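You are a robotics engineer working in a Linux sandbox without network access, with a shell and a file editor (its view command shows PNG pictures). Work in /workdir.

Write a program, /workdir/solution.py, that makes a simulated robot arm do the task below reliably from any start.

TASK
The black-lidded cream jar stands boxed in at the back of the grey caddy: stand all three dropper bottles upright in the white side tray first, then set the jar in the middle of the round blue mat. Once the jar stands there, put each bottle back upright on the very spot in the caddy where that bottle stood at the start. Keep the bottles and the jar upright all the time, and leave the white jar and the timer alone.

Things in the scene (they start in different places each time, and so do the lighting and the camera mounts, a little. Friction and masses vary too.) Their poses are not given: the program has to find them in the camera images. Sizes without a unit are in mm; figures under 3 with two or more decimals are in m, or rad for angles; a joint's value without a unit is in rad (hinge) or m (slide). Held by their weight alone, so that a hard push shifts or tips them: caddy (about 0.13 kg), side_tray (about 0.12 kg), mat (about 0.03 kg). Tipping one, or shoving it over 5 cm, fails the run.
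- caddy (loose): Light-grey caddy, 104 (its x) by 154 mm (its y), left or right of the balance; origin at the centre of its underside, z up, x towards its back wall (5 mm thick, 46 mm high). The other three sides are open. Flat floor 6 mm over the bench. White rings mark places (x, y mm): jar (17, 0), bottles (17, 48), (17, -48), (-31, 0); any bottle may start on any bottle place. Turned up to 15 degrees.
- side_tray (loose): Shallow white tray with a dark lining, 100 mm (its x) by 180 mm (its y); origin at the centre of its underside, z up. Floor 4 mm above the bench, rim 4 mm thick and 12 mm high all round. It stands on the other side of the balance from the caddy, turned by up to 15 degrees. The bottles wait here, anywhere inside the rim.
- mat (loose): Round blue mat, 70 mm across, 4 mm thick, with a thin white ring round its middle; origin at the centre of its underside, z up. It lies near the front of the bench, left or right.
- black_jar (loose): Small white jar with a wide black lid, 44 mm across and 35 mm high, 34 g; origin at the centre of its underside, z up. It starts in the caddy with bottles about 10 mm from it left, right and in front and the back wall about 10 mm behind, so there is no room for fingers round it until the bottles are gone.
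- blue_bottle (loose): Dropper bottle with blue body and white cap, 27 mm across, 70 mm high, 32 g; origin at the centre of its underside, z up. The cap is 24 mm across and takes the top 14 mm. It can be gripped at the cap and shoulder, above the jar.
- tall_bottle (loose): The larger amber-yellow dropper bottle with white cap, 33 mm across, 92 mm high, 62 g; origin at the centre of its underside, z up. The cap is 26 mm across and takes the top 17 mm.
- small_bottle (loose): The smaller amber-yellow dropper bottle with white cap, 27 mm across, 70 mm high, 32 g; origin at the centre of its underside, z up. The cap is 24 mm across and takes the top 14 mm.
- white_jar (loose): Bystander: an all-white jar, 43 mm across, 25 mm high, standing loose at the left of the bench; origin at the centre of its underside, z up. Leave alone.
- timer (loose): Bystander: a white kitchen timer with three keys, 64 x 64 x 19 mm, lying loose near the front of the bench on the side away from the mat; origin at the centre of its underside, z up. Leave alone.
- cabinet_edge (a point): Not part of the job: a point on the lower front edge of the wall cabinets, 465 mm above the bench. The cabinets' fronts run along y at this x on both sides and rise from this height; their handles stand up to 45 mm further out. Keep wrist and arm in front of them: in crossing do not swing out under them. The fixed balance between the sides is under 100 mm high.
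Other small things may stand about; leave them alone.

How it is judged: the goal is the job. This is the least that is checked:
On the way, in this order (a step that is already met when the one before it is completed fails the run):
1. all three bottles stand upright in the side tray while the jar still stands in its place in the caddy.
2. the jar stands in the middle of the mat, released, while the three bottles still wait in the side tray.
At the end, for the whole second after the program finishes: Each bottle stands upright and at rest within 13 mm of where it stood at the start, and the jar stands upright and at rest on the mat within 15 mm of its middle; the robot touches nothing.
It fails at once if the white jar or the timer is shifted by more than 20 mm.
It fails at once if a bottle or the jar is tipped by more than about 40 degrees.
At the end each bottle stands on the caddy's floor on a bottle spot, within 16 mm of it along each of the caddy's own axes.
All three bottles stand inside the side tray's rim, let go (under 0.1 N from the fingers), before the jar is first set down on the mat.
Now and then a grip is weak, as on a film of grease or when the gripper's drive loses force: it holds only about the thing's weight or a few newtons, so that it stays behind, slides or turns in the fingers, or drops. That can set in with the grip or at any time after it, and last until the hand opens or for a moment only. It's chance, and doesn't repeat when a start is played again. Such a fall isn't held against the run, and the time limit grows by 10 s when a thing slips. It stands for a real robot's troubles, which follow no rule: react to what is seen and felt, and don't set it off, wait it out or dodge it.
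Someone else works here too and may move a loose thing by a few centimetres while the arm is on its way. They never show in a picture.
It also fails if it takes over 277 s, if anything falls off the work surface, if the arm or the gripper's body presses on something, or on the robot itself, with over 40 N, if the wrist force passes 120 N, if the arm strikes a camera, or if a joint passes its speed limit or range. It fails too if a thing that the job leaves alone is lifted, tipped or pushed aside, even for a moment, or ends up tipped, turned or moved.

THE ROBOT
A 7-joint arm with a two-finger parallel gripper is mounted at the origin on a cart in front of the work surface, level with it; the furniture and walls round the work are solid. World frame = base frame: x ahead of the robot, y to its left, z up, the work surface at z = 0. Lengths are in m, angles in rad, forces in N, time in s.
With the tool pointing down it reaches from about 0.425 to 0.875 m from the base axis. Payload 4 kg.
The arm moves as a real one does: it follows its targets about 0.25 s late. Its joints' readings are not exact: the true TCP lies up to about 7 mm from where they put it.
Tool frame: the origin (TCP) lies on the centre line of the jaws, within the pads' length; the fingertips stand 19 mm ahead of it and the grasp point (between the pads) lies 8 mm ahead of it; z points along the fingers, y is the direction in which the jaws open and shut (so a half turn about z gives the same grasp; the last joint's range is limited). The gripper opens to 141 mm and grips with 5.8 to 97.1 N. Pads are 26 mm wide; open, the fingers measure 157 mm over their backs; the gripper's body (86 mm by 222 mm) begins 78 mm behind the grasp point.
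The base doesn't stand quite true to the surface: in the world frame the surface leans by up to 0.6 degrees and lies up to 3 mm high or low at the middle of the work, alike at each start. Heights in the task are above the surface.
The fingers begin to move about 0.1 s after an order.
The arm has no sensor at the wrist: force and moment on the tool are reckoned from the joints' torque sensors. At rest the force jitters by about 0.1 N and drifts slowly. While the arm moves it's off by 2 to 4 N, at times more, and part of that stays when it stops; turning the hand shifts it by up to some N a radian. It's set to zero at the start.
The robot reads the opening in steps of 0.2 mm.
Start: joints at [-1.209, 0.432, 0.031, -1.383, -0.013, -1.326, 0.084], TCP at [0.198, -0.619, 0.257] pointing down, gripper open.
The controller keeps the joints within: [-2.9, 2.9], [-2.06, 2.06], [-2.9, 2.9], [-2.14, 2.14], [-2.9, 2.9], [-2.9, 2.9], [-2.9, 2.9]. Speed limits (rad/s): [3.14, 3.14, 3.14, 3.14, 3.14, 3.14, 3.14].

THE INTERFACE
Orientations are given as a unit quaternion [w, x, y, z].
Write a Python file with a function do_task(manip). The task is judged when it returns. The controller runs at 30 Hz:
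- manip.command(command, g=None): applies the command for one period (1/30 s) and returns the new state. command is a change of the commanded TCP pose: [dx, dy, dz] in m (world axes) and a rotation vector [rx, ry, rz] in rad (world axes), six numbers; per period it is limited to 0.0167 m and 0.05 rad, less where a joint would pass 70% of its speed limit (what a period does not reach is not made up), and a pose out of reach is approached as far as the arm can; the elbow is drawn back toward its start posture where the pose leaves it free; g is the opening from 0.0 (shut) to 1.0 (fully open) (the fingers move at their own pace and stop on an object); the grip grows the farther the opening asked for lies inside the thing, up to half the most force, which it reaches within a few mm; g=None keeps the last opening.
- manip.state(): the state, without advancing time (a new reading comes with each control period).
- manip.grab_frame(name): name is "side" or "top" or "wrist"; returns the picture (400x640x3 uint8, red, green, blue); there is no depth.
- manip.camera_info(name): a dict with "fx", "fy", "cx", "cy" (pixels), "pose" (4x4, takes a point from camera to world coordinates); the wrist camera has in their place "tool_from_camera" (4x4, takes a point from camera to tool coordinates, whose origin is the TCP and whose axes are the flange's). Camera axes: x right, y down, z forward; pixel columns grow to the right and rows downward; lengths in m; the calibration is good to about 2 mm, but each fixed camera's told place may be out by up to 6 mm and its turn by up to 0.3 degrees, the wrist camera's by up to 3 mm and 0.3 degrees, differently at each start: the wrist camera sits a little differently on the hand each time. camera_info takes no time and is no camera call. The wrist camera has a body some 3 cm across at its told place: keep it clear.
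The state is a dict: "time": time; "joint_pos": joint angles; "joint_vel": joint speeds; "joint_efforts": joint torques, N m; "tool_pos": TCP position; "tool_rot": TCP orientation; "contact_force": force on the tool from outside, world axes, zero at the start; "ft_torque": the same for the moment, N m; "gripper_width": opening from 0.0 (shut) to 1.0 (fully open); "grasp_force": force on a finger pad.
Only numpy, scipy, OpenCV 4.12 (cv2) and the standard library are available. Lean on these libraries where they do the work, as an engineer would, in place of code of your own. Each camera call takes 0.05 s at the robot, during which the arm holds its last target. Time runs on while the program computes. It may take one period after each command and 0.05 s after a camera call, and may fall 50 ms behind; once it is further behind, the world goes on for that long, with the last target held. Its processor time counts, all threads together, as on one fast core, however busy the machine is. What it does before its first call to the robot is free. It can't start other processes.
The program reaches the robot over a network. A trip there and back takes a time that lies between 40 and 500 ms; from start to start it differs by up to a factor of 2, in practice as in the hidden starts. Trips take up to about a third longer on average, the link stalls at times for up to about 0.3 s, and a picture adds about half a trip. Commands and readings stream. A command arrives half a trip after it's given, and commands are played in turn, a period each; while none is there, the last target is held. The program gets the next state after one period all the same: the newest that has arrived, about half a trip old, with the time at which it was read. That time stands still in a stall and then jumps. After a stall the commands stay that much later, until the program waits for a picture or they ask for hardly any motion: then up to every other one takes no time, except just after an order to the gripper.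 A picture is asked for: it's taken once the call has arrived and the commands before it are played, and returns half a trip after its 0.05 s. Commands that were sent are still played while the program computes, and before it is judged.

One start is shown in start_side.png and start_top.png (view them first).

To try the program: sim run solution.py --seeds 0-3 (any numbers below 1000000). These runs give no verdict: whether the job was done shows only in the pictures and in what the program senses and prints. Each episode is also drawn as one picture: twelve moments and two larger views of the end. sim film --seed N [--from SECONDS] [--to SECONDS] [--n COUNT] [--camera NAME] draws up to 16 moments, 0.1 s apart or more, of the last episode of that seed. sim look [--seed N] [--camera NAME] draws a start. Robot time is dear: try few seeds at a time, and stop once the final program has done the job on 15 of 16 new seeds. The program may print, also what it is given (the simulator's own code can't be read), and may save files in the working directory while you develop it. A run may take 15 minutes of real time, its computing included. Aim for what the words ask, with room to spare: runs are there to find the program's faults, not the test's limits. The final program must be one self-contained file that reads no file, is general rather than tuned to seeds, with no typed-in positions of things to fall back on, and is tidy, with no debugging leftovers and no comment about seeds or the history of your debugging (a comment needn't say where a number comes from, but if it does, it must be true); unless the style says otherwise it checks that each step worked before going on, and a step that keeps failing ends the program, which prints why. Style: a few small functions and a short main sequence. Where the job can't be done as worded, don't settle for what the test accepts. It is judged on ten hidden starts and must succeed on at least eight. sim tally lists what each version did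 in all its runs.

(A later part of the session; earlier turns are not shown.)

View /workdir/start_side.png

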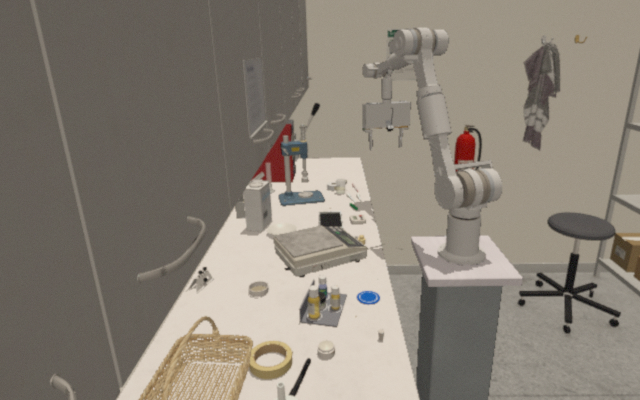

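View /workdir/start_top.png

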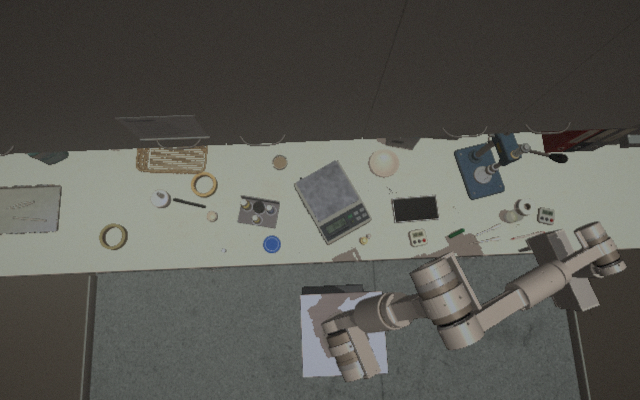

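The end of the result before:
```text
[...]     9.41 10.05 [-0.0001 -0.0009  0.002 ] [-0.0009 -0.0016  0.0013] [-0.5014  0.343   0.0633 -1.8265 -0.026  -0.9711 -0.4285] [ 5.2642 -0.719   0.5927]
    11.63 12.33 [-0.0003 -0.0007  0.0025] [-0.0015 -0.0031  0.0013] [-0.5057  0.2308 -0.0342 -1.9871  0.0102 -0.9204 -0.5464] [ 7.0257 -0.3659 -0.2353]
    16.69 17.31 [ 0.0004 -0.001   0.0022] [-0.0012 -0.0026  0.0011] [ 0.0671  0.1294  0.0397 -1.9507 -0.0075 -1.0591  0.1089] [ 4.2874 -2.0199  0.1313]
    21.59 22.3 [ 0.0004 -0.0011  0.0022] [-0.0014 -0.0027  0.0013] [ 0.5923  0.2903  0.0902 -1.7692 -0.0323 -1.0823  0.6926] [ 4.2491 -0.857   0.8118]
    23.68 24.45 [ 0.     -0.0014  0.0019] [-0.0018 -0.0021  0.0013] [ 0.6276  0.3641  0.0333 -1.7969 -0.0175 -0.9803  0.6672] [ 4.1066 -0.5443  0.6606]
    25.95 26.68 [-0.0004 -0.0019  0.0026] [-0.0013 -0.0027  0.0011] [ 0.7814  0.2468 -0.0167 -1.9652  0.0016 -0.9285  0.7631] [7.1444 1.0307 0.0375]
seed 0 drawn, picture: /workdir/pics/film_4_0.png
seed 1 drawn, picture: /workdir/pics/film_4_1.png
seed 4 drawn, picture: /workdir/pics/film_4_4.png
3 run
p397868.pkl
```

```bash
cd /workdir; python3 -c "
import cv2,numpy as np,pickle
shots,log=pickle.load(open('d/p397868.pkl','rb'))
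w=[s[1][...,::-1] for s in shots if s[0]=='wrist']; print(len(w))
w.append(w[0]*0)
cv2.imwrite('m.png',np.vstack([np.hstack(w[i:i+3]) for i in (0,4)]))
w=[cv2.resize(s[1][0:330,150:550,::-1],None,fx=2,fy=2,interpolation=cv2.INTER_CUBIC) for s in shots if s[0]=='side']
cv2.imwrite('m2.png',np.vstack([np.hstack(w[i:i+2]) for i in (0,2)]))
for s in shots[:5]:print(s[2])
for p,s in log[25:130:2]: print(round(s['time'],2),(p-s['tool_pos']).round(4),s['contact_force'].round(1))
"
```

View /workdir/m.png

View /workdir/m2.png

```text
7
{'fx': 397.8680891113659, 'fy': 397.8680891113659, 'cx': 315.28751120330156, 'cy': 198.7949931475217, 'pose': array([[-7.24168528e-02, -9.75189261e-01,  2.09192983e-01,
         2.13993055e-01],
       [-9.97374443e-01,  7.07771389e-02, -1.53237093e-02,
         9.31895601e-02],
       [ 1.37435955e-04, -2.09753430e-01, -9.77754304e-01,
         1.54824239e+00],
       [ 0.00000000e+00,  0.00000000e+00,  0.00000000e+00,
         1.00000000e+00]])}
{'fx': 417.90666053208923, 'fy': 417.90666053208923, 'cx': 325.8154975700338, 'cy': 189.1693020894616, 'pose': array([[-0.99869935, -0.03975265,  0.03192712,  0.44333402],
       [-0.04333344,  0.3318176 , -0.94234776,  1.33358791],
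       [ 0.02686684, -0.9425056 , -0.33310864,  0.728998  ],
       [ 0.        ,  0.        ,  0.        ,  1.        ]])}
{'fx': 325.86086452198754, 'fy': 325.86086452198754, 'cx': 318.90357298599037, 'cy': 194.62064735304855, 'tool_from_camera': array([[ 3.19876221e-04, -9.67075248e-01, -2.54490399e-01,
         8.08084750e-02],
       [ 9.99999327e-01,  5.93044535e-04, -9.96668974e-04,
        -7.62591809e-03],
       [ 1.11477803e-03, -2.54489909e-01,  9.67074787e-01,
        -1.77409818e-01],
       [ 0.00000000e+00,  0.00000000e+00,  0.00000000e+00,
         1.00000000e+00]])}
{'fx': 397.8680891113659, 'fy': 397.8680891113659, 'cx': 315.28751120330156, 'cy': 198.7949931475217, 'pose': array([[-7.24168528e-02, -9.75189261e-01,  2.09192983e-01,
         2.13993055e-01],
       [-9.97374443e-01,  7.07771389e-02, -1.53237093e-02,
         9.31895601e-02],
       [ 1.37435955e-04, -2.09753430e-01, -9.77754304e-01,
         1.54824239e+00],
       [ 0.00000000e+00,  0.00000000e+00,  0.00000000e+00,
         1.00000000e+00]])}
{'fx': 417.90666053208923, 'fy': 417.90666053208923, 'cx': 325.8154975700338, 'cy': 189.1693020894616, 'pose': array([[-0.99869935, -0.03975265,  0.03192712,  0.44333402],
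       [-0.04333344,  0.3318176 , -0.94234776,  1.33358791],
       [ 0.02686684, -0.9425056 , -0.33310864,  0.728998  ],
       [ 0.        ,  0.        ,  0.        ,  1.        ]])}
0.64 [ 0.  0. -0.] [ 0.1  0.  -0. ]
0.68 [ 0.  0. -0.] [0.1 0.2 0. ]
0.74 [ 0.  0. -0.] [0.2 0.  0. ]
2.33 [ 0.001   0.001  -0.0002] [ 0.2  0.2 -0. ]
2.38 [ 0.0036  0.0039 -0.0007] [0.1 0.  0. ]
2.45 [ 0.0079  0.0085 -0.0015] [ 0.1 -0.   0.1]
2.52 [ 0.0136  0.0147 -0.0026] [0.  0.1 0.1]
2.59 [ 0.0205  0.0222 -0.004 ] [0.  0.1 0.1]
2.62 [ 0.0286  0.031  -0.0055] [ 0.1  0.  -0. ]
2.68 [ 0.0376  0.0407 -0.0073] [-0.   0.1  0.1]
2.81 [ 0.0474  0.0514 -0.0092] [0.  0.2 0.1]
2.88 [ 0.0579  0.0627 -0.0114] [-0.1  0.1 -0.4]
2.92 [ 0.0686  0.0745 -0.014 ] [-0.4  0.  -0.4]
2.98 [ 0.0786  0.0852 -0.0167] [-0.1 -1.1 -0.2]
3.07 [ 0.0869  0.0938 -0.0185] [-0.6 -1.5  0.1]
3.13 [ 0.0936  0.1016 -0.02  ] [-0.9 -0.7  1.1]
3.17 [ 0.1012  0.1101 -0.0216] [-0.1 -0.5 -0.2]
3.27 [ 0.1024  0.1122 -0.022 ] [ 1.3 -1.   1.1]
3.33 [ 0.1045  0.1151 -0.0226] [ 0.9 -1.   0.6]
3.35 [ 0.1121  0.1234 -0.0241] [ 1.5 -0.2  1. ]
3.4 [ 0.1142  0.126  -0.0246] [ 1.8 -1.3  0.5]
3.52 [ 0.1037  0.1152 -0.0228] [ 0.5 -1.1  0.5]
3.58 [ 0.1021  0.1135 -0.0225] [ 1.3 -1.4  0.2]
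3.65 [ 0.0977  0.1087 -0.0217] [ 1.7 -0.1 -0.4]
3.72 [ 0.0912  0.1018 -0.0205] [ 1.1 -2.1  0.6]
3.8 [ 0.0802  0.09   -0.0184] [ 1.1 -1.6  0.7]
3.87 [ 0.0702  0.0791 -0.0165] [ 1.9 -1.  -0.4]
3.89 [ 0.0672  0.0767 -0.0163] [ 2.4 -1.6 -0.6]
3.96 [ 0.0597  0.0705 -0.0158] [ 1.  -1.3  0.6]
3.97 [ 0.0631  0.0773 -0.018 ] [ 2.  -2.   0.1]
3.97 [ 0.0692  0.0879 -0.021 ] [ 2.  -2.   0.1]
4.17 [ 0.0459  0.0679 -0.019 ] [ 2.3 -1.1 -0.1]
4.22 [ 0.0481  0.0754 -0.0218] [ 5.2 -1.2  0.6]
4.26 [ 0.053   0.0856 -0.025 ] [ 3.2 -2.4 -0.2]
4.39 [ 0.0524  0.0897 -0.027 ] [ 3.1 -1.  -0.4]
4.45 [ 0.0584  0.1013 -0.0305] [ 2.9 -0.9  0.1]
4.52 [ 0.0644  0.1126 -0.0338] [ 2.6 -2.  -0. ]
4.59 [ 0.0694  0.1225 -0.0367] [ 2.8 -1.1  0.4]
4.67 [ 0.0736  0.13   -0.0387] [ 3.5 -1.4  0.3]
4.74 [ 0.0774  0.135  -0.0395] [ 4.2 -2.9  1.6]
4.77 [ 0.0797  0.1375 -0.04  ] [ 3.8 -2.8  1. ]
4.83 [ 0.0776  0.1306 -0.0382] [ 3.3 -1.7  1.5]
4.93 [ 0.0678  0.1159 -0.0342] [ 1.7 -1.9  1.5]
4.97 [ 0.0627  0.1084 -0.0322] [ 2.9 -2.3  0.1]
5.02 [ 0.0573  0.1003 -0.0301] [ 4.2 -1.2 -0.2]
5.13 [ 0.0422  0.0757 -0.0235] [ 3.2 -1.6 -0.5]
5.18 [ 0.0358  0.065  -0.0206] [ 4.5 -2.1  1.4]
5.25 [ 0.0271  0.0506 -0.0168] [ 3.2 -2.3  0.9]
5.33 [ 0.0178  0.0349 -0.0128] [ 3.9 -1.6  0. ]
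5.39 [ 0.0102  0.0217 -0.0097] [5.5 1.5 0.2]
5.47 [ 0.0052  0.0134 -0.0072] [ 5.3 -1.2  1.1]
5.53 [ 0.0022  0.0077 -0.0058] [ 4.9 -1.8 -0. ]
5.6 [ 0.0001  0.0039 -0.0051] [ 4.7 -0.5 -0.9]
```

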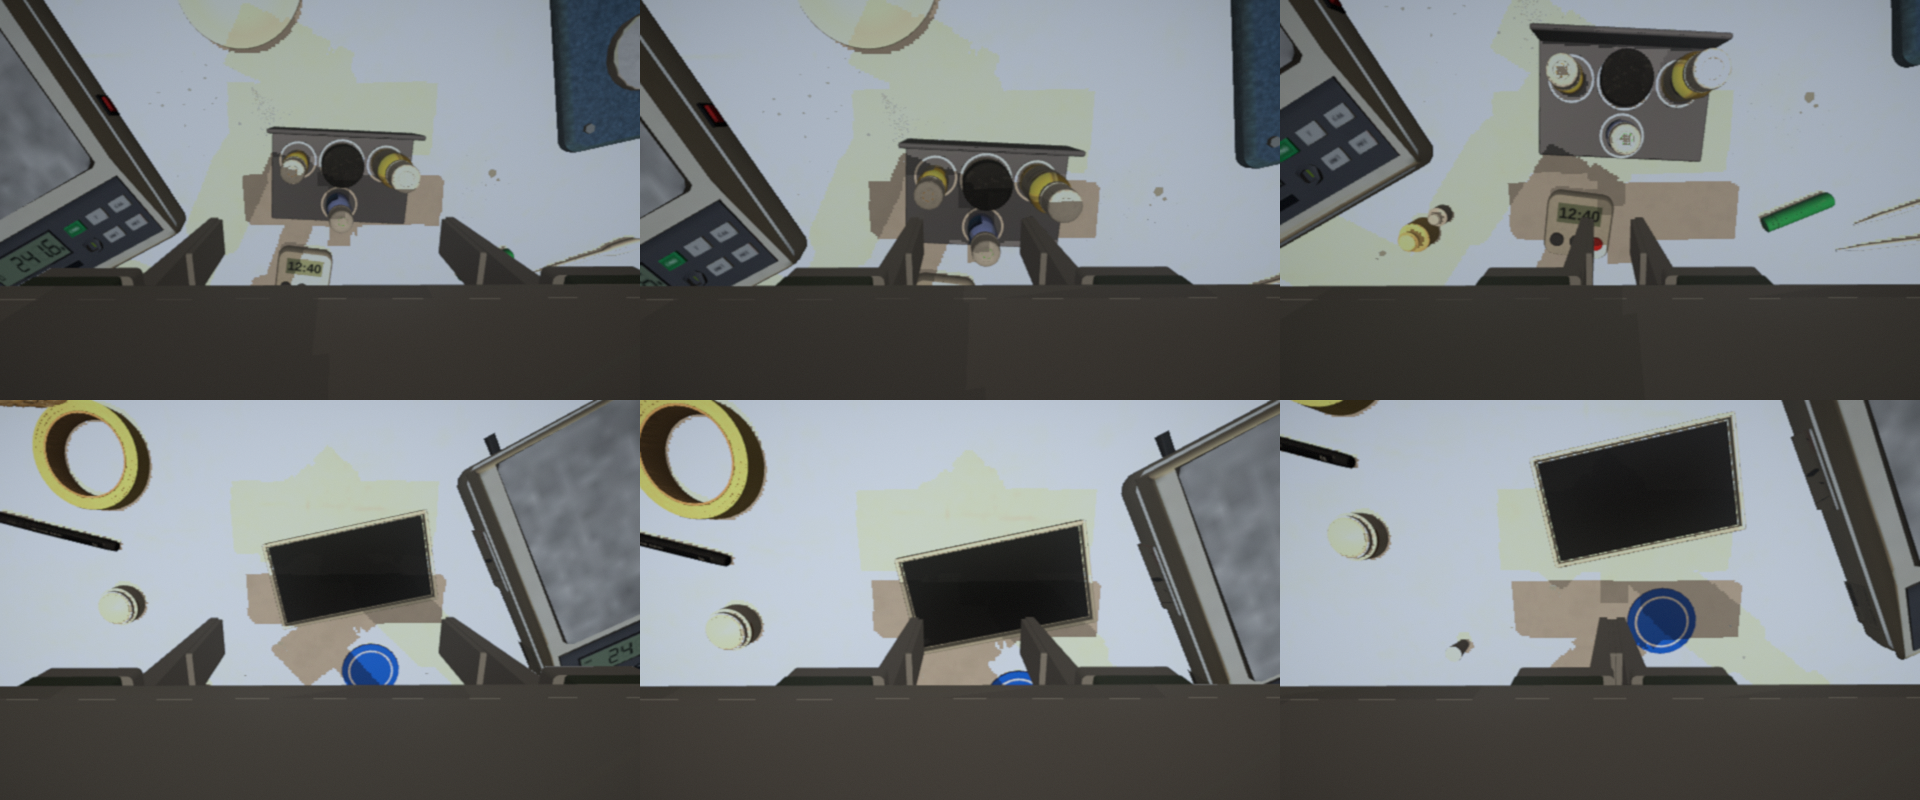

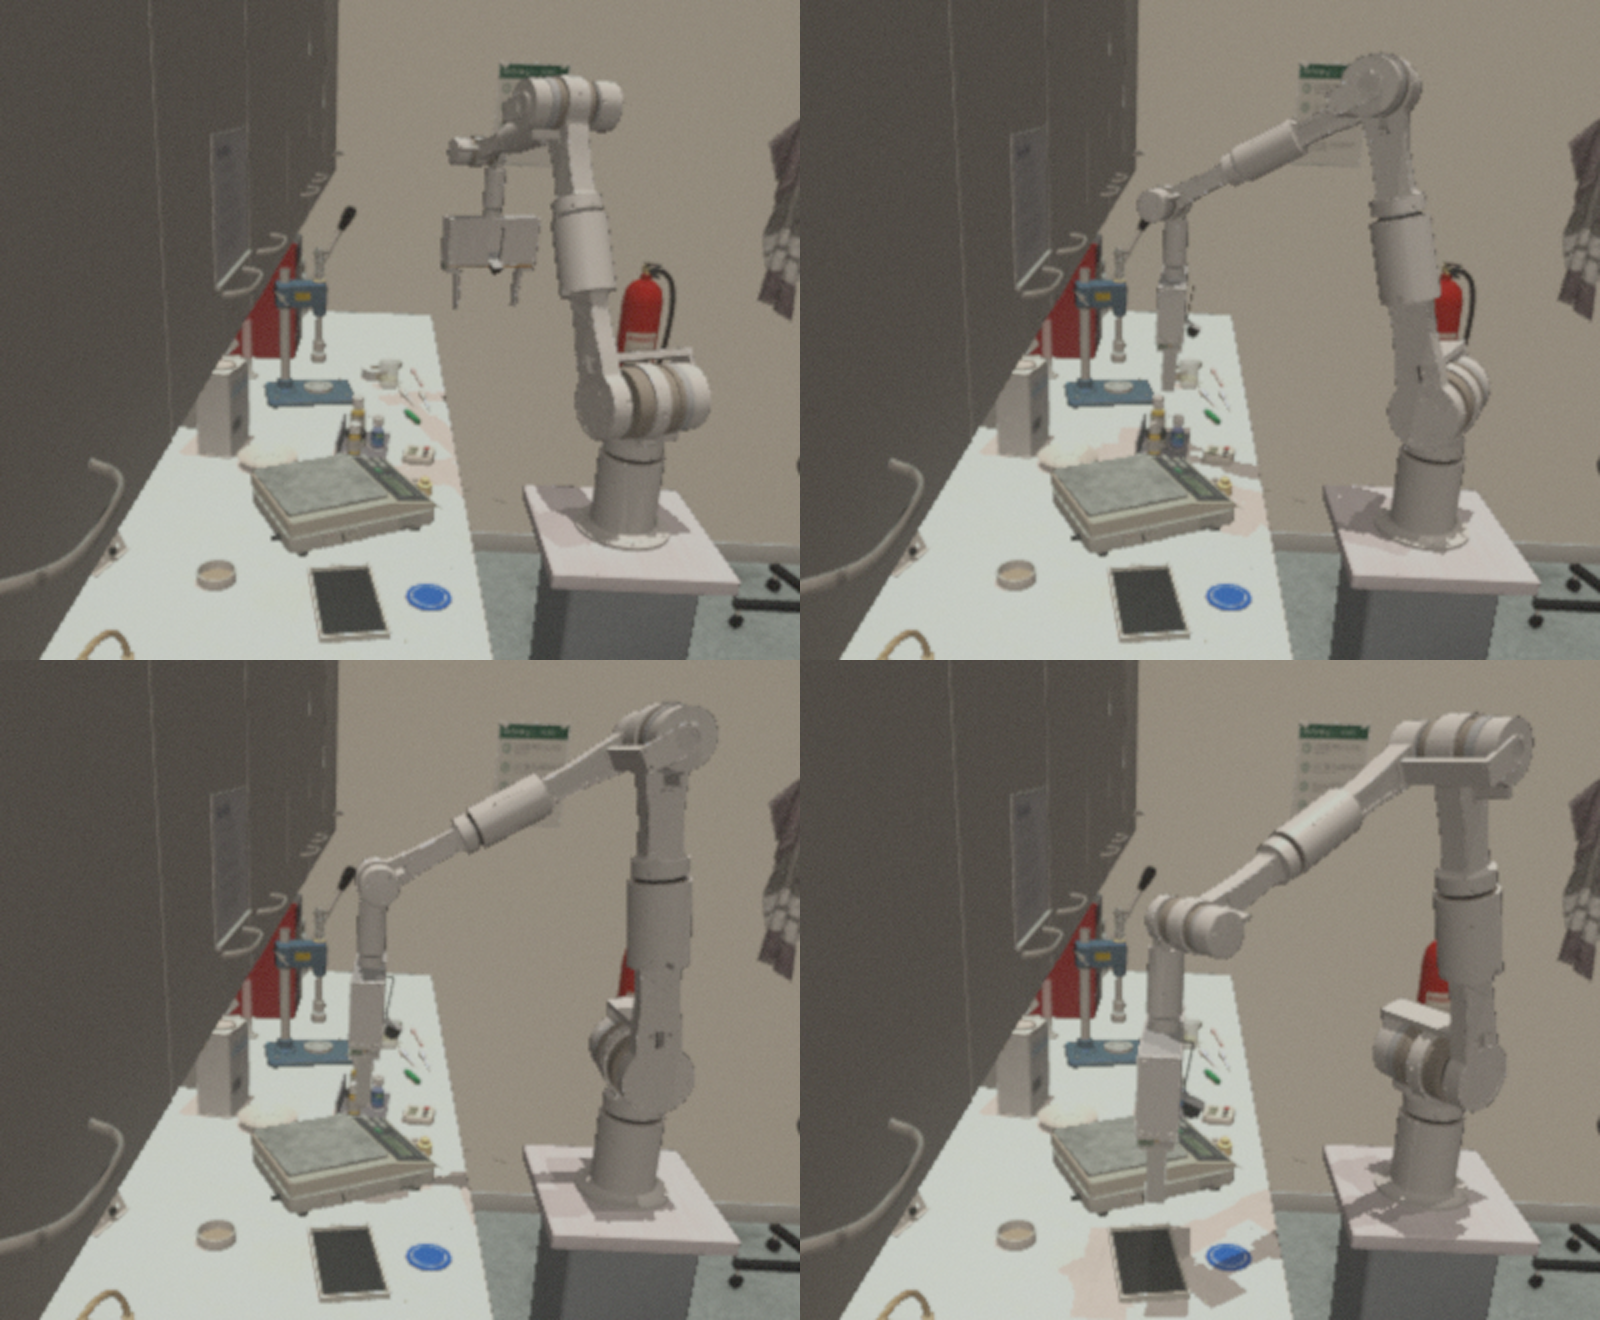

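```bash
cd /workdir; cat > an.py <<'E'
import cv2,numpy as np,pickle
from scipy.spatial.transform import Rotation as R
np.set_printoptions(precision=4,suppress=True,linewidth=160)
shots,log=pickle.load(open('d/p397868.pkl','rb'))
def ray(c,u,v):
    T=c['pose'];return T[:3,3],T[:3,:3]@np.array([(u-c['cx'])/c['fx'],(v-c['cy'])/c['fy'],1])
def onz(c,u,v,z):
    o,d=ray(c,u,v);return o+d*(z-o[2])/d[2]
def onx(c,u,v,z):
    o,d=ray(c,u,v);return o+d*(z-o[0])/d[0]
if __name__=='__main__':
    n,im,c,s=shots[0]
    for u in (120,200,300,340,470,600):
        g=im[100:200,u].astype(int).sum(1); v=100+np.argmax(np.diff(g))+.5
        print(u,v,onz(c,u,v,.465))
    t=[cv2.resize(s[1][90:330,170:530,::-1],None,fx=2.5,fy=2.5,interpolation=cv2.INTER_CUBIC) for s in shots if s[0]=='top']
    cv2.imwrite('m.png',np.vstack([np.hstack(t[i:i+2]) for i in (0,2)]))
E
python3 an.py
```

View /workdir/m.png

```text
120 159.5 [0.6   0.622 0.465]
200 185.5 [0.5072 0.3959 0.465 ]
300 148.5 [0.5958 0.1092 0.465 ]
340 145.5 [ 0.5965 -0.0058  0.465 ]
470 136.5 [ 0.5966 -0.3817  0.465 ]
600 146.5 [ 0.5396 -0.7486  0.465 ]
```

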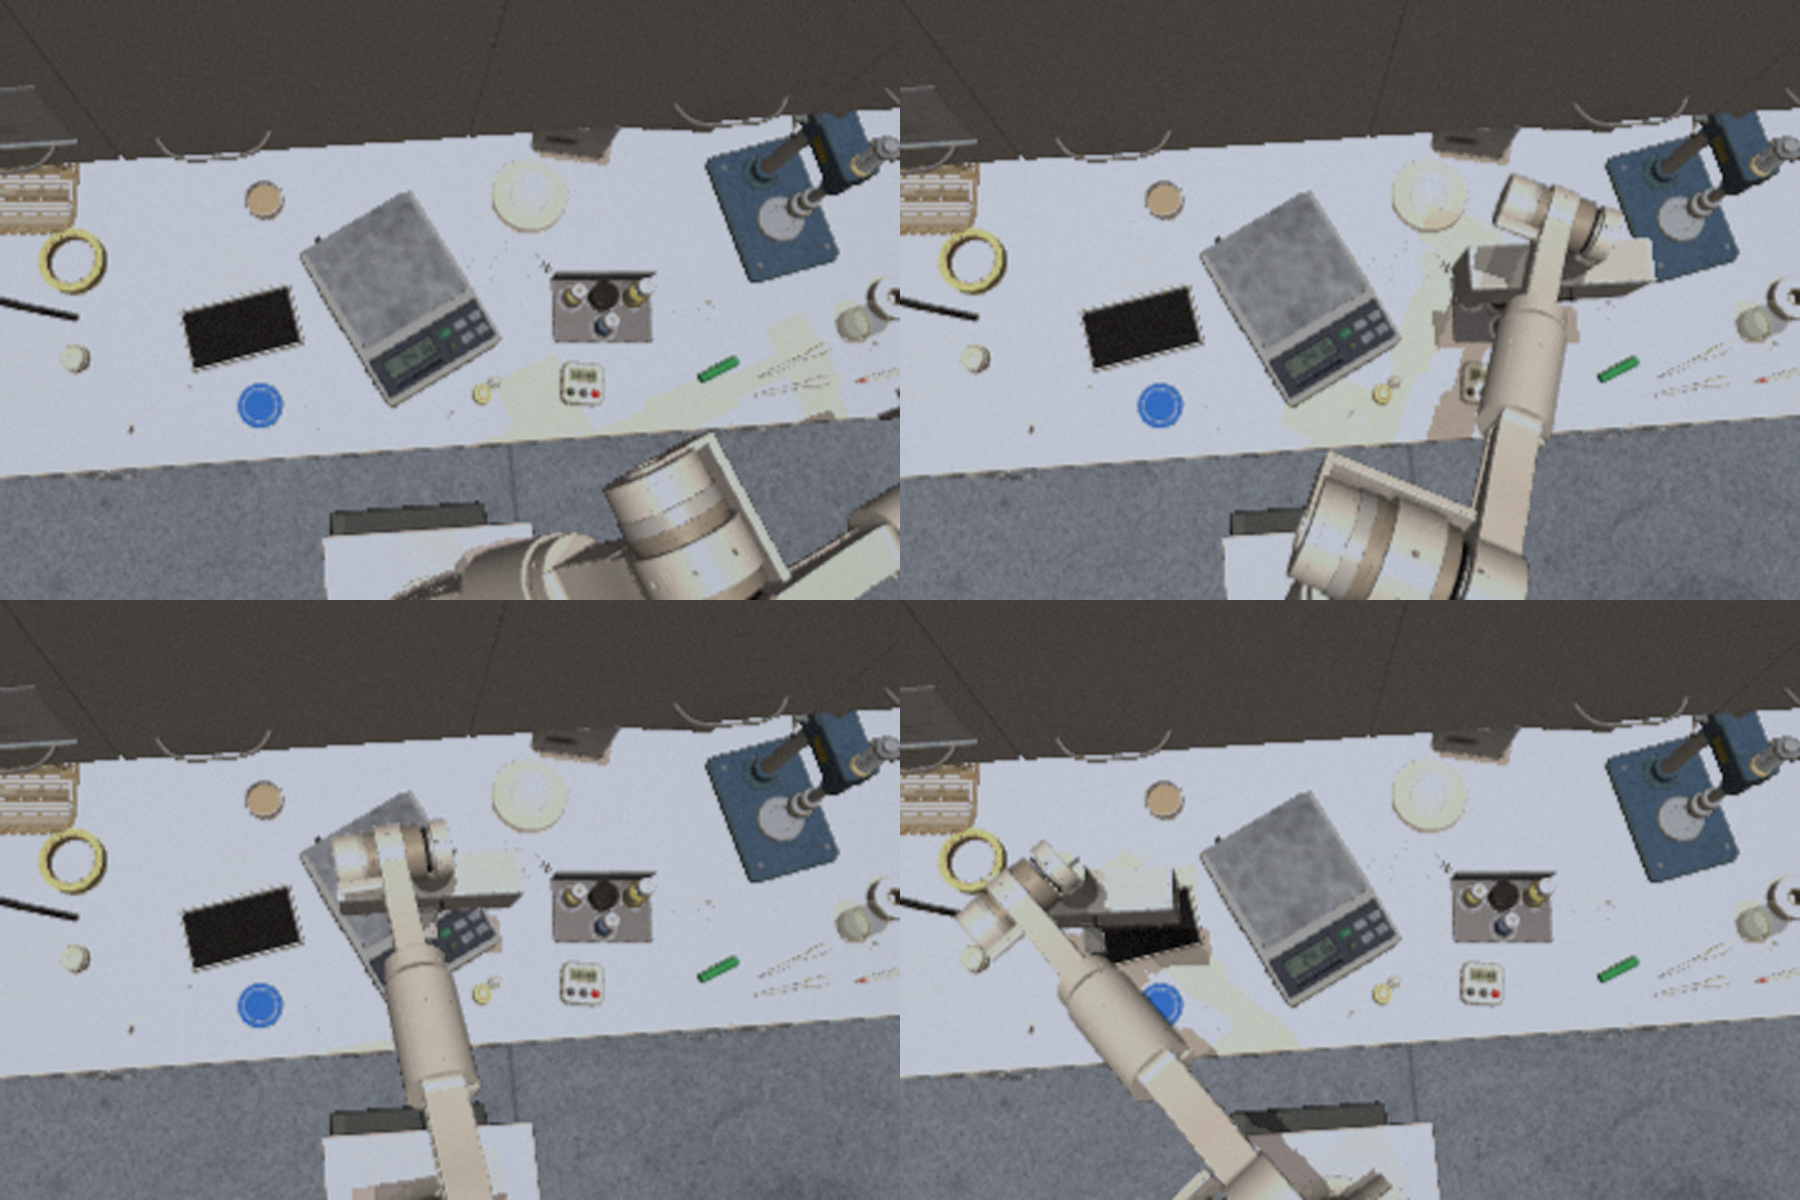

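```bash
cd /workdir; cat > z.py <<'E'
from an import *
w=[s[1][...,::-1] for s in shots if s[0]=='wrist']
a=cv2.resize(w[1][120:290,230:470],None,fx=4,fy=4,interpolation=cv2.INTER_CUBIC)
b=cv2.resize(w[2][10:180,230:470],None,fx=4,fy=4,interpolation=cv2.INTER_CUBIC)
c=cv2.resize(w[6][0:170,235:475],None,fx=4,fy=4,interpolation=cv2.INTER_CUBIC)
d=cv2.resize(w[6][130:300,235:475],None,fx=4,fy=4,interpolation=cv2.INTER_CUBIC)
cv2.imwrite('m.png',np.vstack([np.hstack([a,b]),np.hstack([c,d])]))
E
python3 z.py; for s in 7 8 9 10 11 12 13 14 15 16 17 18; do sim look --seed $s --camera top; done | tail -1
```

View /workdir/m.png

```text
picture: /workdir/pics/look_19.png
```

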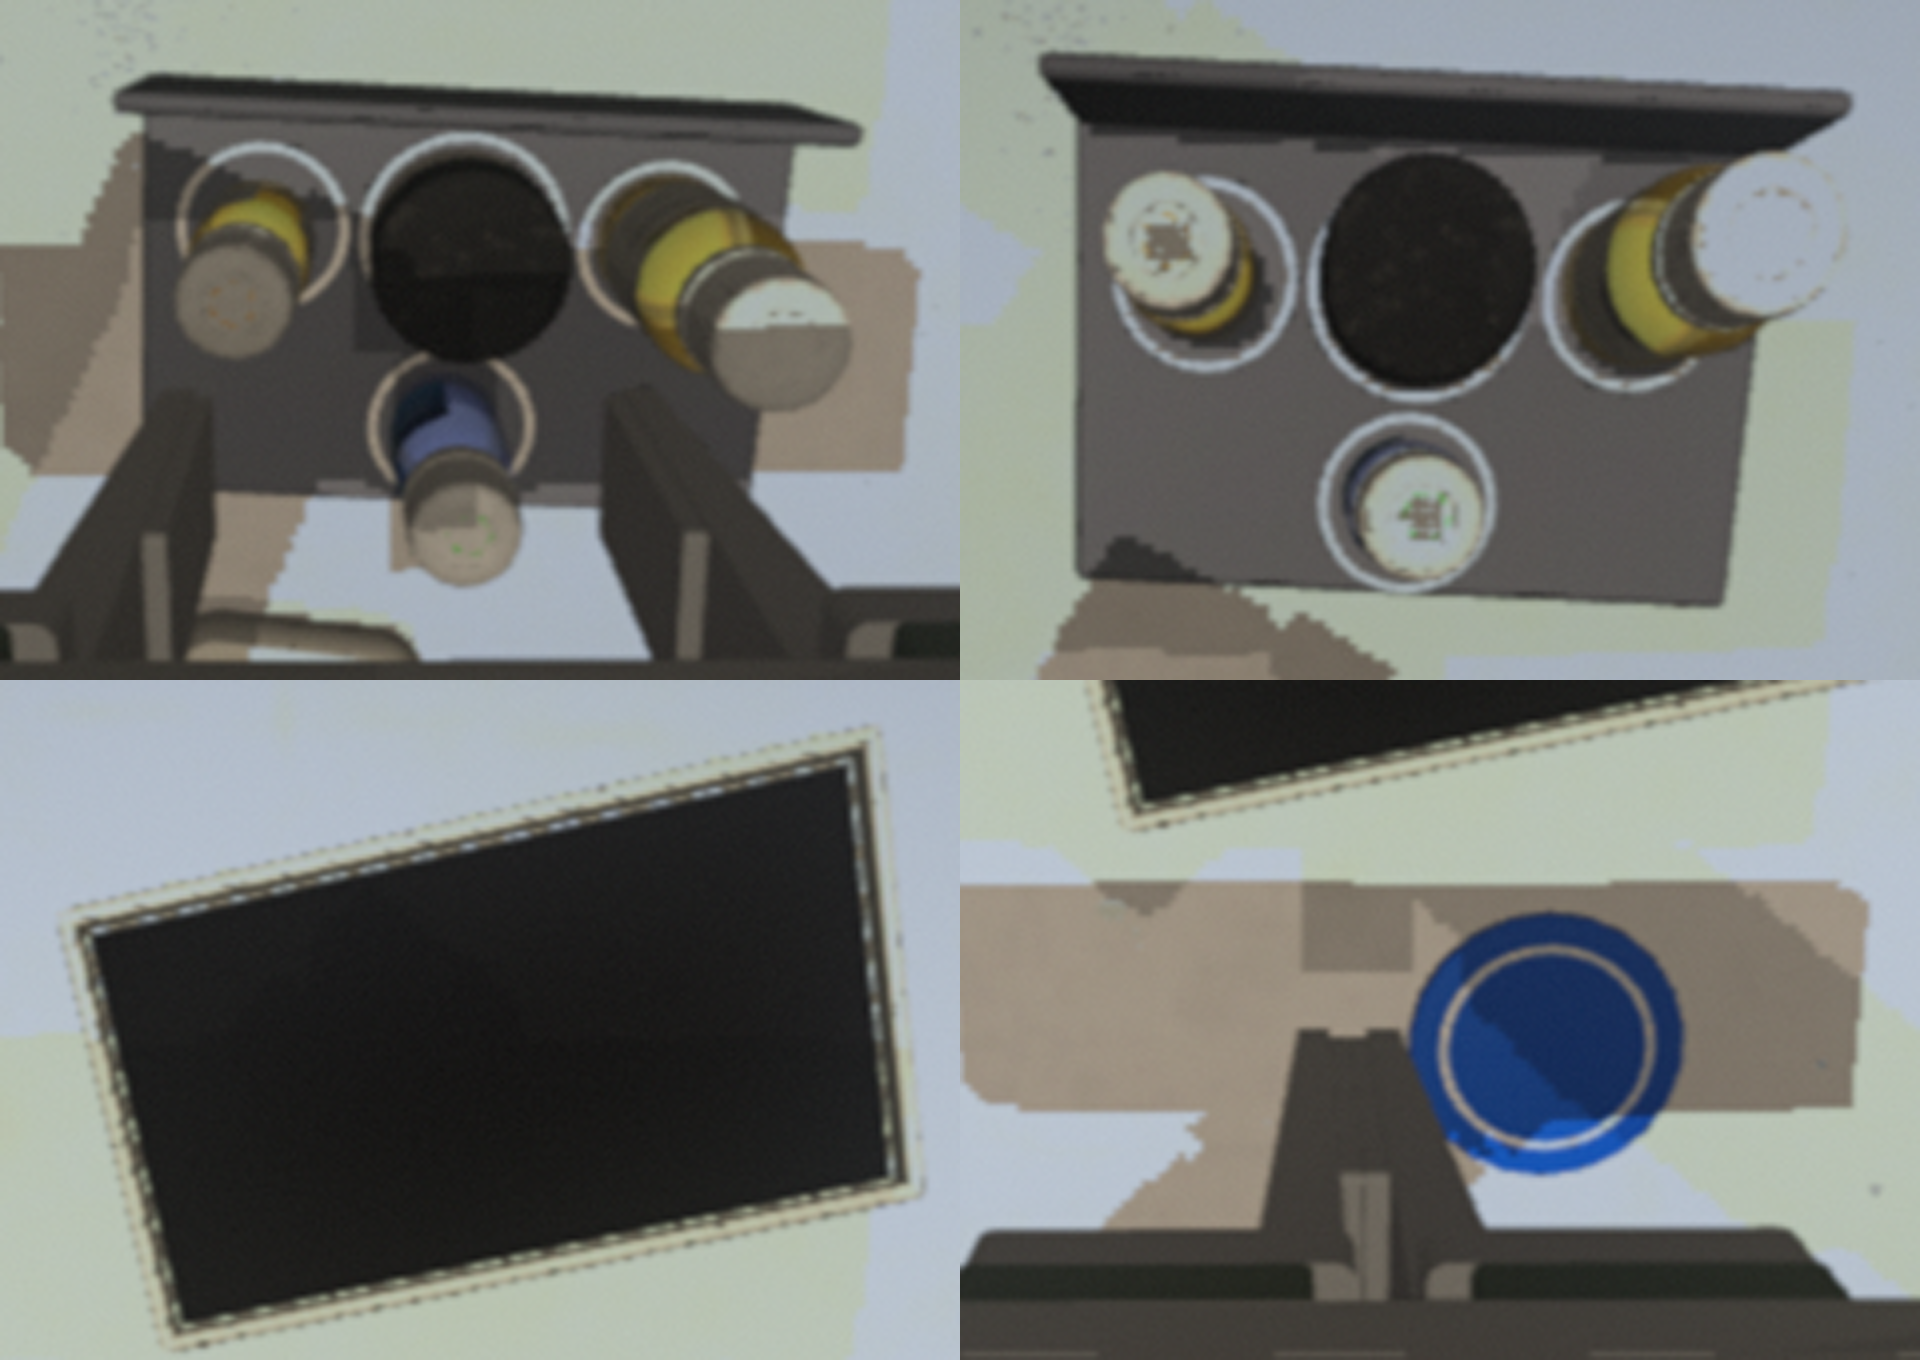

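```bash
cd /workdir; cat > z.py <<'E'
from an import *
for i in range(185,250,1):
    p,s=log[i]; print(i,round(s['time'],2),(1e3*p).round(1),(1e3*s['tool_pos']).round(1),np.abs(s['joint_vel']).max().round(3),s['contact_force'].round(1))
for s in shots: print(s[0],s[3]['time'])
im=[cv2.imread(f'pics/look_{i}.png') for i in range(8,20)]
c=[cv2.resize(i[130:280,180:480],None,fx=2,fy=2,interpolation=cv2.INTER_CUBIC) for i in im]
cv2.imwrite('m.png',np.vstack([np.hstack(c[i:i+3]) for i in (0,3,6,9)]))
E
python3 z.py
```

View /workdir/m.png

```text
185 10.36 [ 433.4 -280.   130. ] [ 470.3 -281.1  132.2] 0.004 [ 5.1 -0.7  0.7]
186 10.38 [ 425. -280.  130.] [ 470.3 -281.1  132.2] 0.002 [ 4.9 -0.7  0.8]
187 10.39 [ 416.6 -280.   130. ] [ 470.3 -281.1  132.2] 0.001 [ 5.  -0.8  0.7]
188 10.43 [ 408.5 -280.   130. ] [ 470.3 -281.1  132.2] 0.002 [ 4.9 -0.7  0.8]
189 10.46 [ 400.9 -280.   130. ] [ 470.3 -281.1  132.2] 0.002 [ 4.8 -0.7  0.9]
190 10.53 [ 394.1 -280.   130. ] [ 470.4 -281.1  132.2] 0.003 [ 4.8 -0.7  1. ]
191 10.56 [ 388.3 -280.   130. ] [ 470.4 -281.1  132.2] 0.003 [ 4.9 -0.7  0.8]
192 10.59 [ 383.9 -280.   130. ] [ 470.4 -281.1  132.2] 0.003 [ 4.8 -0.7  1. ]
193 10.6 [ 381. -280.  130.] [ 470.4 -281.1  132.2] 0.003 [ 4.9 -0.6  0.9]
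194 10.63 [ 380. -280.  130.] [ 470.4 -281.1  132.2] 0.008 [ 4.8 -0.7  0.8]
195 10.67 [ 380. -280.  130.] [ 470.4 -281.2  132.2] 0.015 [ 5.  -0.5  0.8]
196 10.72 [ 380. -280.  130.] [ 470.3 -281.6  132.2] 0.037 [ 4.7 -0.3  0.6]
197 10.75 [ 380. -280.  130.] [ 470.3 -282.   132. ] 0.182 [ 4.4 -0.   0.8]
198 10.78 [ 380. -280.  130.] [ 469.6 -282.4  131.6] 0.127 [ 6.7 -1.2  0.9]
199 10.81 [ 380. -280.  130.] [ 467.5 -282.   131.4] 0.187 [ 7.6 -1.1  1.3]
200 10.84 [ 380. -280.  130.] [ 463.7 -281.3  131.3] 0.245 [ 7.  -1.4  0.7]
201 10.88 [ 380. -280.  130.] [ 459.2 -280.5  131.2] 0.291 [7.9 0.3 0.5]
202 10.91 [ 380. -280.  130.] [ 454.1 -279.7  131.2] 0.329 [7.3 0.2 0.6]
203 10.96 [ 380. -280.  130.] [ 445.6 -278.5  131.5] 0.361 [ 8.5 -0.2 -0.1]
204 10.99 [ 380. -280.  130.] [ 439.3 -278.2  131.6] 0.371 [ 7.9  0.4 -0.6]
205 11.03 [ 380. -280.  130.] [ 432.3 -278.7  131.8] 0.376 [ 7.1 -1.4  0.7]
206 11.06 [ 380. -280.  130.] [ 425.1 -279.2  131.9] 0.364 [ 7.1 -0.6 -0.1]
207 11.09 [ 380. -280.  130.] [ 417.8 -279.7  132. ] 0.35 [ 6.9 -0.1  0.4]
208 11.12 [ 380. -280.  130.] [ 410.5 -280.   132.1] 0.314 [ 5.2 -0.2  0.6]
209 11.17 [ 380. -280.  130.] [ 402.  -280.7  132.1] 0.268 [5.7 1.5 0.3]
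210 11.2 [ 380. -280.  130.] [ 396.6 -282.   132.1] 0.223 [ 6.3 -1.4  0.4]
211 11.23 [ 380. -280.  130.] [ 391.9 -283.1  132.3] 0.178 [ 4.7 -0.2  0.4]
212 11.24 [ 380. -280.  130.] [ 390.9 -283.3  132.3] 0.168 [ 4.5 -0.1  0.4]
213 11.27 [ 380. -280.  130.] [ 388.2 -283.9  132.4] 0.142 [ 4.3 -1.1  0.3]
214 11.3 [ 380. -280.  130.] [ 386.1 -283.6  132.4] 0.111 [ 4.9 -0.6  0. ]
215 11.33 [ 380. -280.  130.] [ 385.  -282.9  132.4] 0.084 [ 5.7 -0.9  0.4]
216 11.38 [ 380. -280.  130.] [ 384.6 -281.6  132.3] 0.062 [ 4.8 -0.5  1.1]
217 11.41 [ 380. -280.  130.] [ 384.8 -280.4  132.2] 0.077 [ 6.2  0.6 -0.1]
218 11.44 [ 380. -280.  130.] [ 384.9 -279.5  132.2] 0.08 [ 5.4 -0.5  0.5]
219 11.46 [ 380. -280.  130.] [ 384.8 -279.   132.2] 0.076 [ 5.5 -1.2  0.8]
220 11.49 [ 380. -280.  130.] [ 384.7 -278.3  132.2] 0.033 [ 5.3 -1.   0.3]
221 11.53 [ 380. -280.  130.] [ 384.5 -278.   132.2] 0.042 [ 6.  -0.2 -0.1]
222 11.56 [ 380. -280.  130.] [ 383.7 -278.7  132.2] 0.053 [ 5.7 -1.  -0.3]
223 11.6 [ 380. -280.  130.] [ 382.7 -279.5  132.2] 0.042 [ 6.1 -0.4 -0.5]
224 11.63 [ 380. -280.  130.] [ 381.9 -280.2  132.2] 0.039 [ 6.9  0.6 -0.7]
225 12.37 [ 380.4 -279.6  130.3] [ 379.7 -280.6  132.5] 0.011 [ 7.1 -0.3 -0.1]
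226 12.4 [ 381.7 -278.3  131.3] [ 379.7 -280.6  132.5] 0.009 [ 7.  -0.2 -0.1]
227 12.43 [ 383.7 -276.3  132.8] [ 379.7 -280.6  132.5] 0.005 [ 7.  -0.3 -0.2]
228 12.46 [ 386.4 -273.6  134.8] [ 379.7 -280.6  132.5] 0.006 [ 7.1 -0.3 -0.2]
229 12.49 [ 389.7 -270.3  137.3] [ 379.7 -280.6  132.5] 0.004 [ 7.  -0.2 -0.3]
230 12.53 [ 393.5 -266.5  140.1] [ 379.7 -280.6  132.5] 0.005 [ 7.1 -0.2 -0.2]
231 12.57 [ 397.7 -262.3  143.3] [ 379.7 -280.6  132.5] 0.012 [ 6.8 -0.1 -0.1]
232 12.61 [ 402.3 -257.7  146.7] [ 379.8 -280.6  132.5] 0.008 [ 6.8  0.1 -0.2]
233 12.64 [ 407.2 -252.8  150.4] [ 379.8 -280.7  132.5] 0.006 [6.7 0.2 0.1]
234 12.68 [ 412.2 -247.8  154.2] [ 380.  -280.8  132.4] 0.007 [ 6.9 -0.   0.1]
235 12.72 [ 417.4 -242.6  158. ] [ 380.  -280.8  132.4] 0.005 [6.5 0.  0.2]
236 12.75 [ 422.6 -237.4  162. ] [ 380.1 -280.9  132.4] 0.007 [ 6.5 -0.   0.2]
237 12.77 [ 427.8 -232.2  165.8] [ 380.1 -280.9  132.3] 0.004 [ 6.7 -0.1  0.3]
238 12.8 [ 432.8 -227.2  169.6] [ 380.2 -280.9  132.3] 0.004 [ 6.5 -0.3  0.3]
239 12.83 [ 437.7 -222.3  173.3] [ 380.2 -281.   132.3] 0.005 [ 6.7 -0.2  0.1]
240 12.87 [ 442.3 -217.7  176.7] [ 380.3 -281.   132.3] 0.005 [ 6.3 -0.2  0.1]
241 12.89 [ 446.5 -213.5  179.9] [ 380.3 -281.   132.3] 0.011 [ 6.2  0.1 -0.1]
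242 12.93 [ 450.3 -209.7  182.7] [ 380.6 -280.9  132.4] 0.028 [ 5.2 -0.4  0.4]
243 12.96 [ 453.6 -206.4  185.2] [ 381.3 -280.6  132.7] 0.068 [ 4.9 -1.   0.3]
244 12.99 [ 456.3 -203.7  187.2] [ 382.  -279.9  133.1] 0.077 [ 5.5 -1.2  0. ]
245 13.03 [ 458.3 -201.7  188.7] [ 382.8 -279.   133.5] 0.102 [ 4.9 -1.4 -0.3]
246 13.06 [ 459.6 -200.4  189.7] [ 383.6 -278.   134.1] 0.136 [ 3.5 -1.4 -0.4]
247 13.08 [ 460. -200.  190.] [ 384.4 -277.   134.6] 0.165 [ 3.7 -1.8 -0.2]
248 13.11 [ 460.  -199.5  190. ] [ 385.5 -275.6  135.3] 0.197 [ 4.  -2.1 -1.1]
249 13.14 [ 460.  -198.2  190. ] [ 387.6 -273.2  136.6] 0.24 [ 3.1 -1.2 -0.5]
top 1.4667
side 2.2333
wrist 6.65
top 7.3417
side 8.0167
wrist 10.05
wrist 12.3333
wrist 15.9833
top 16.6917
side 17.3083
wrist 20.8833
top 21.5917
side 22.3
wrist 24.45
wrist 26.675
```

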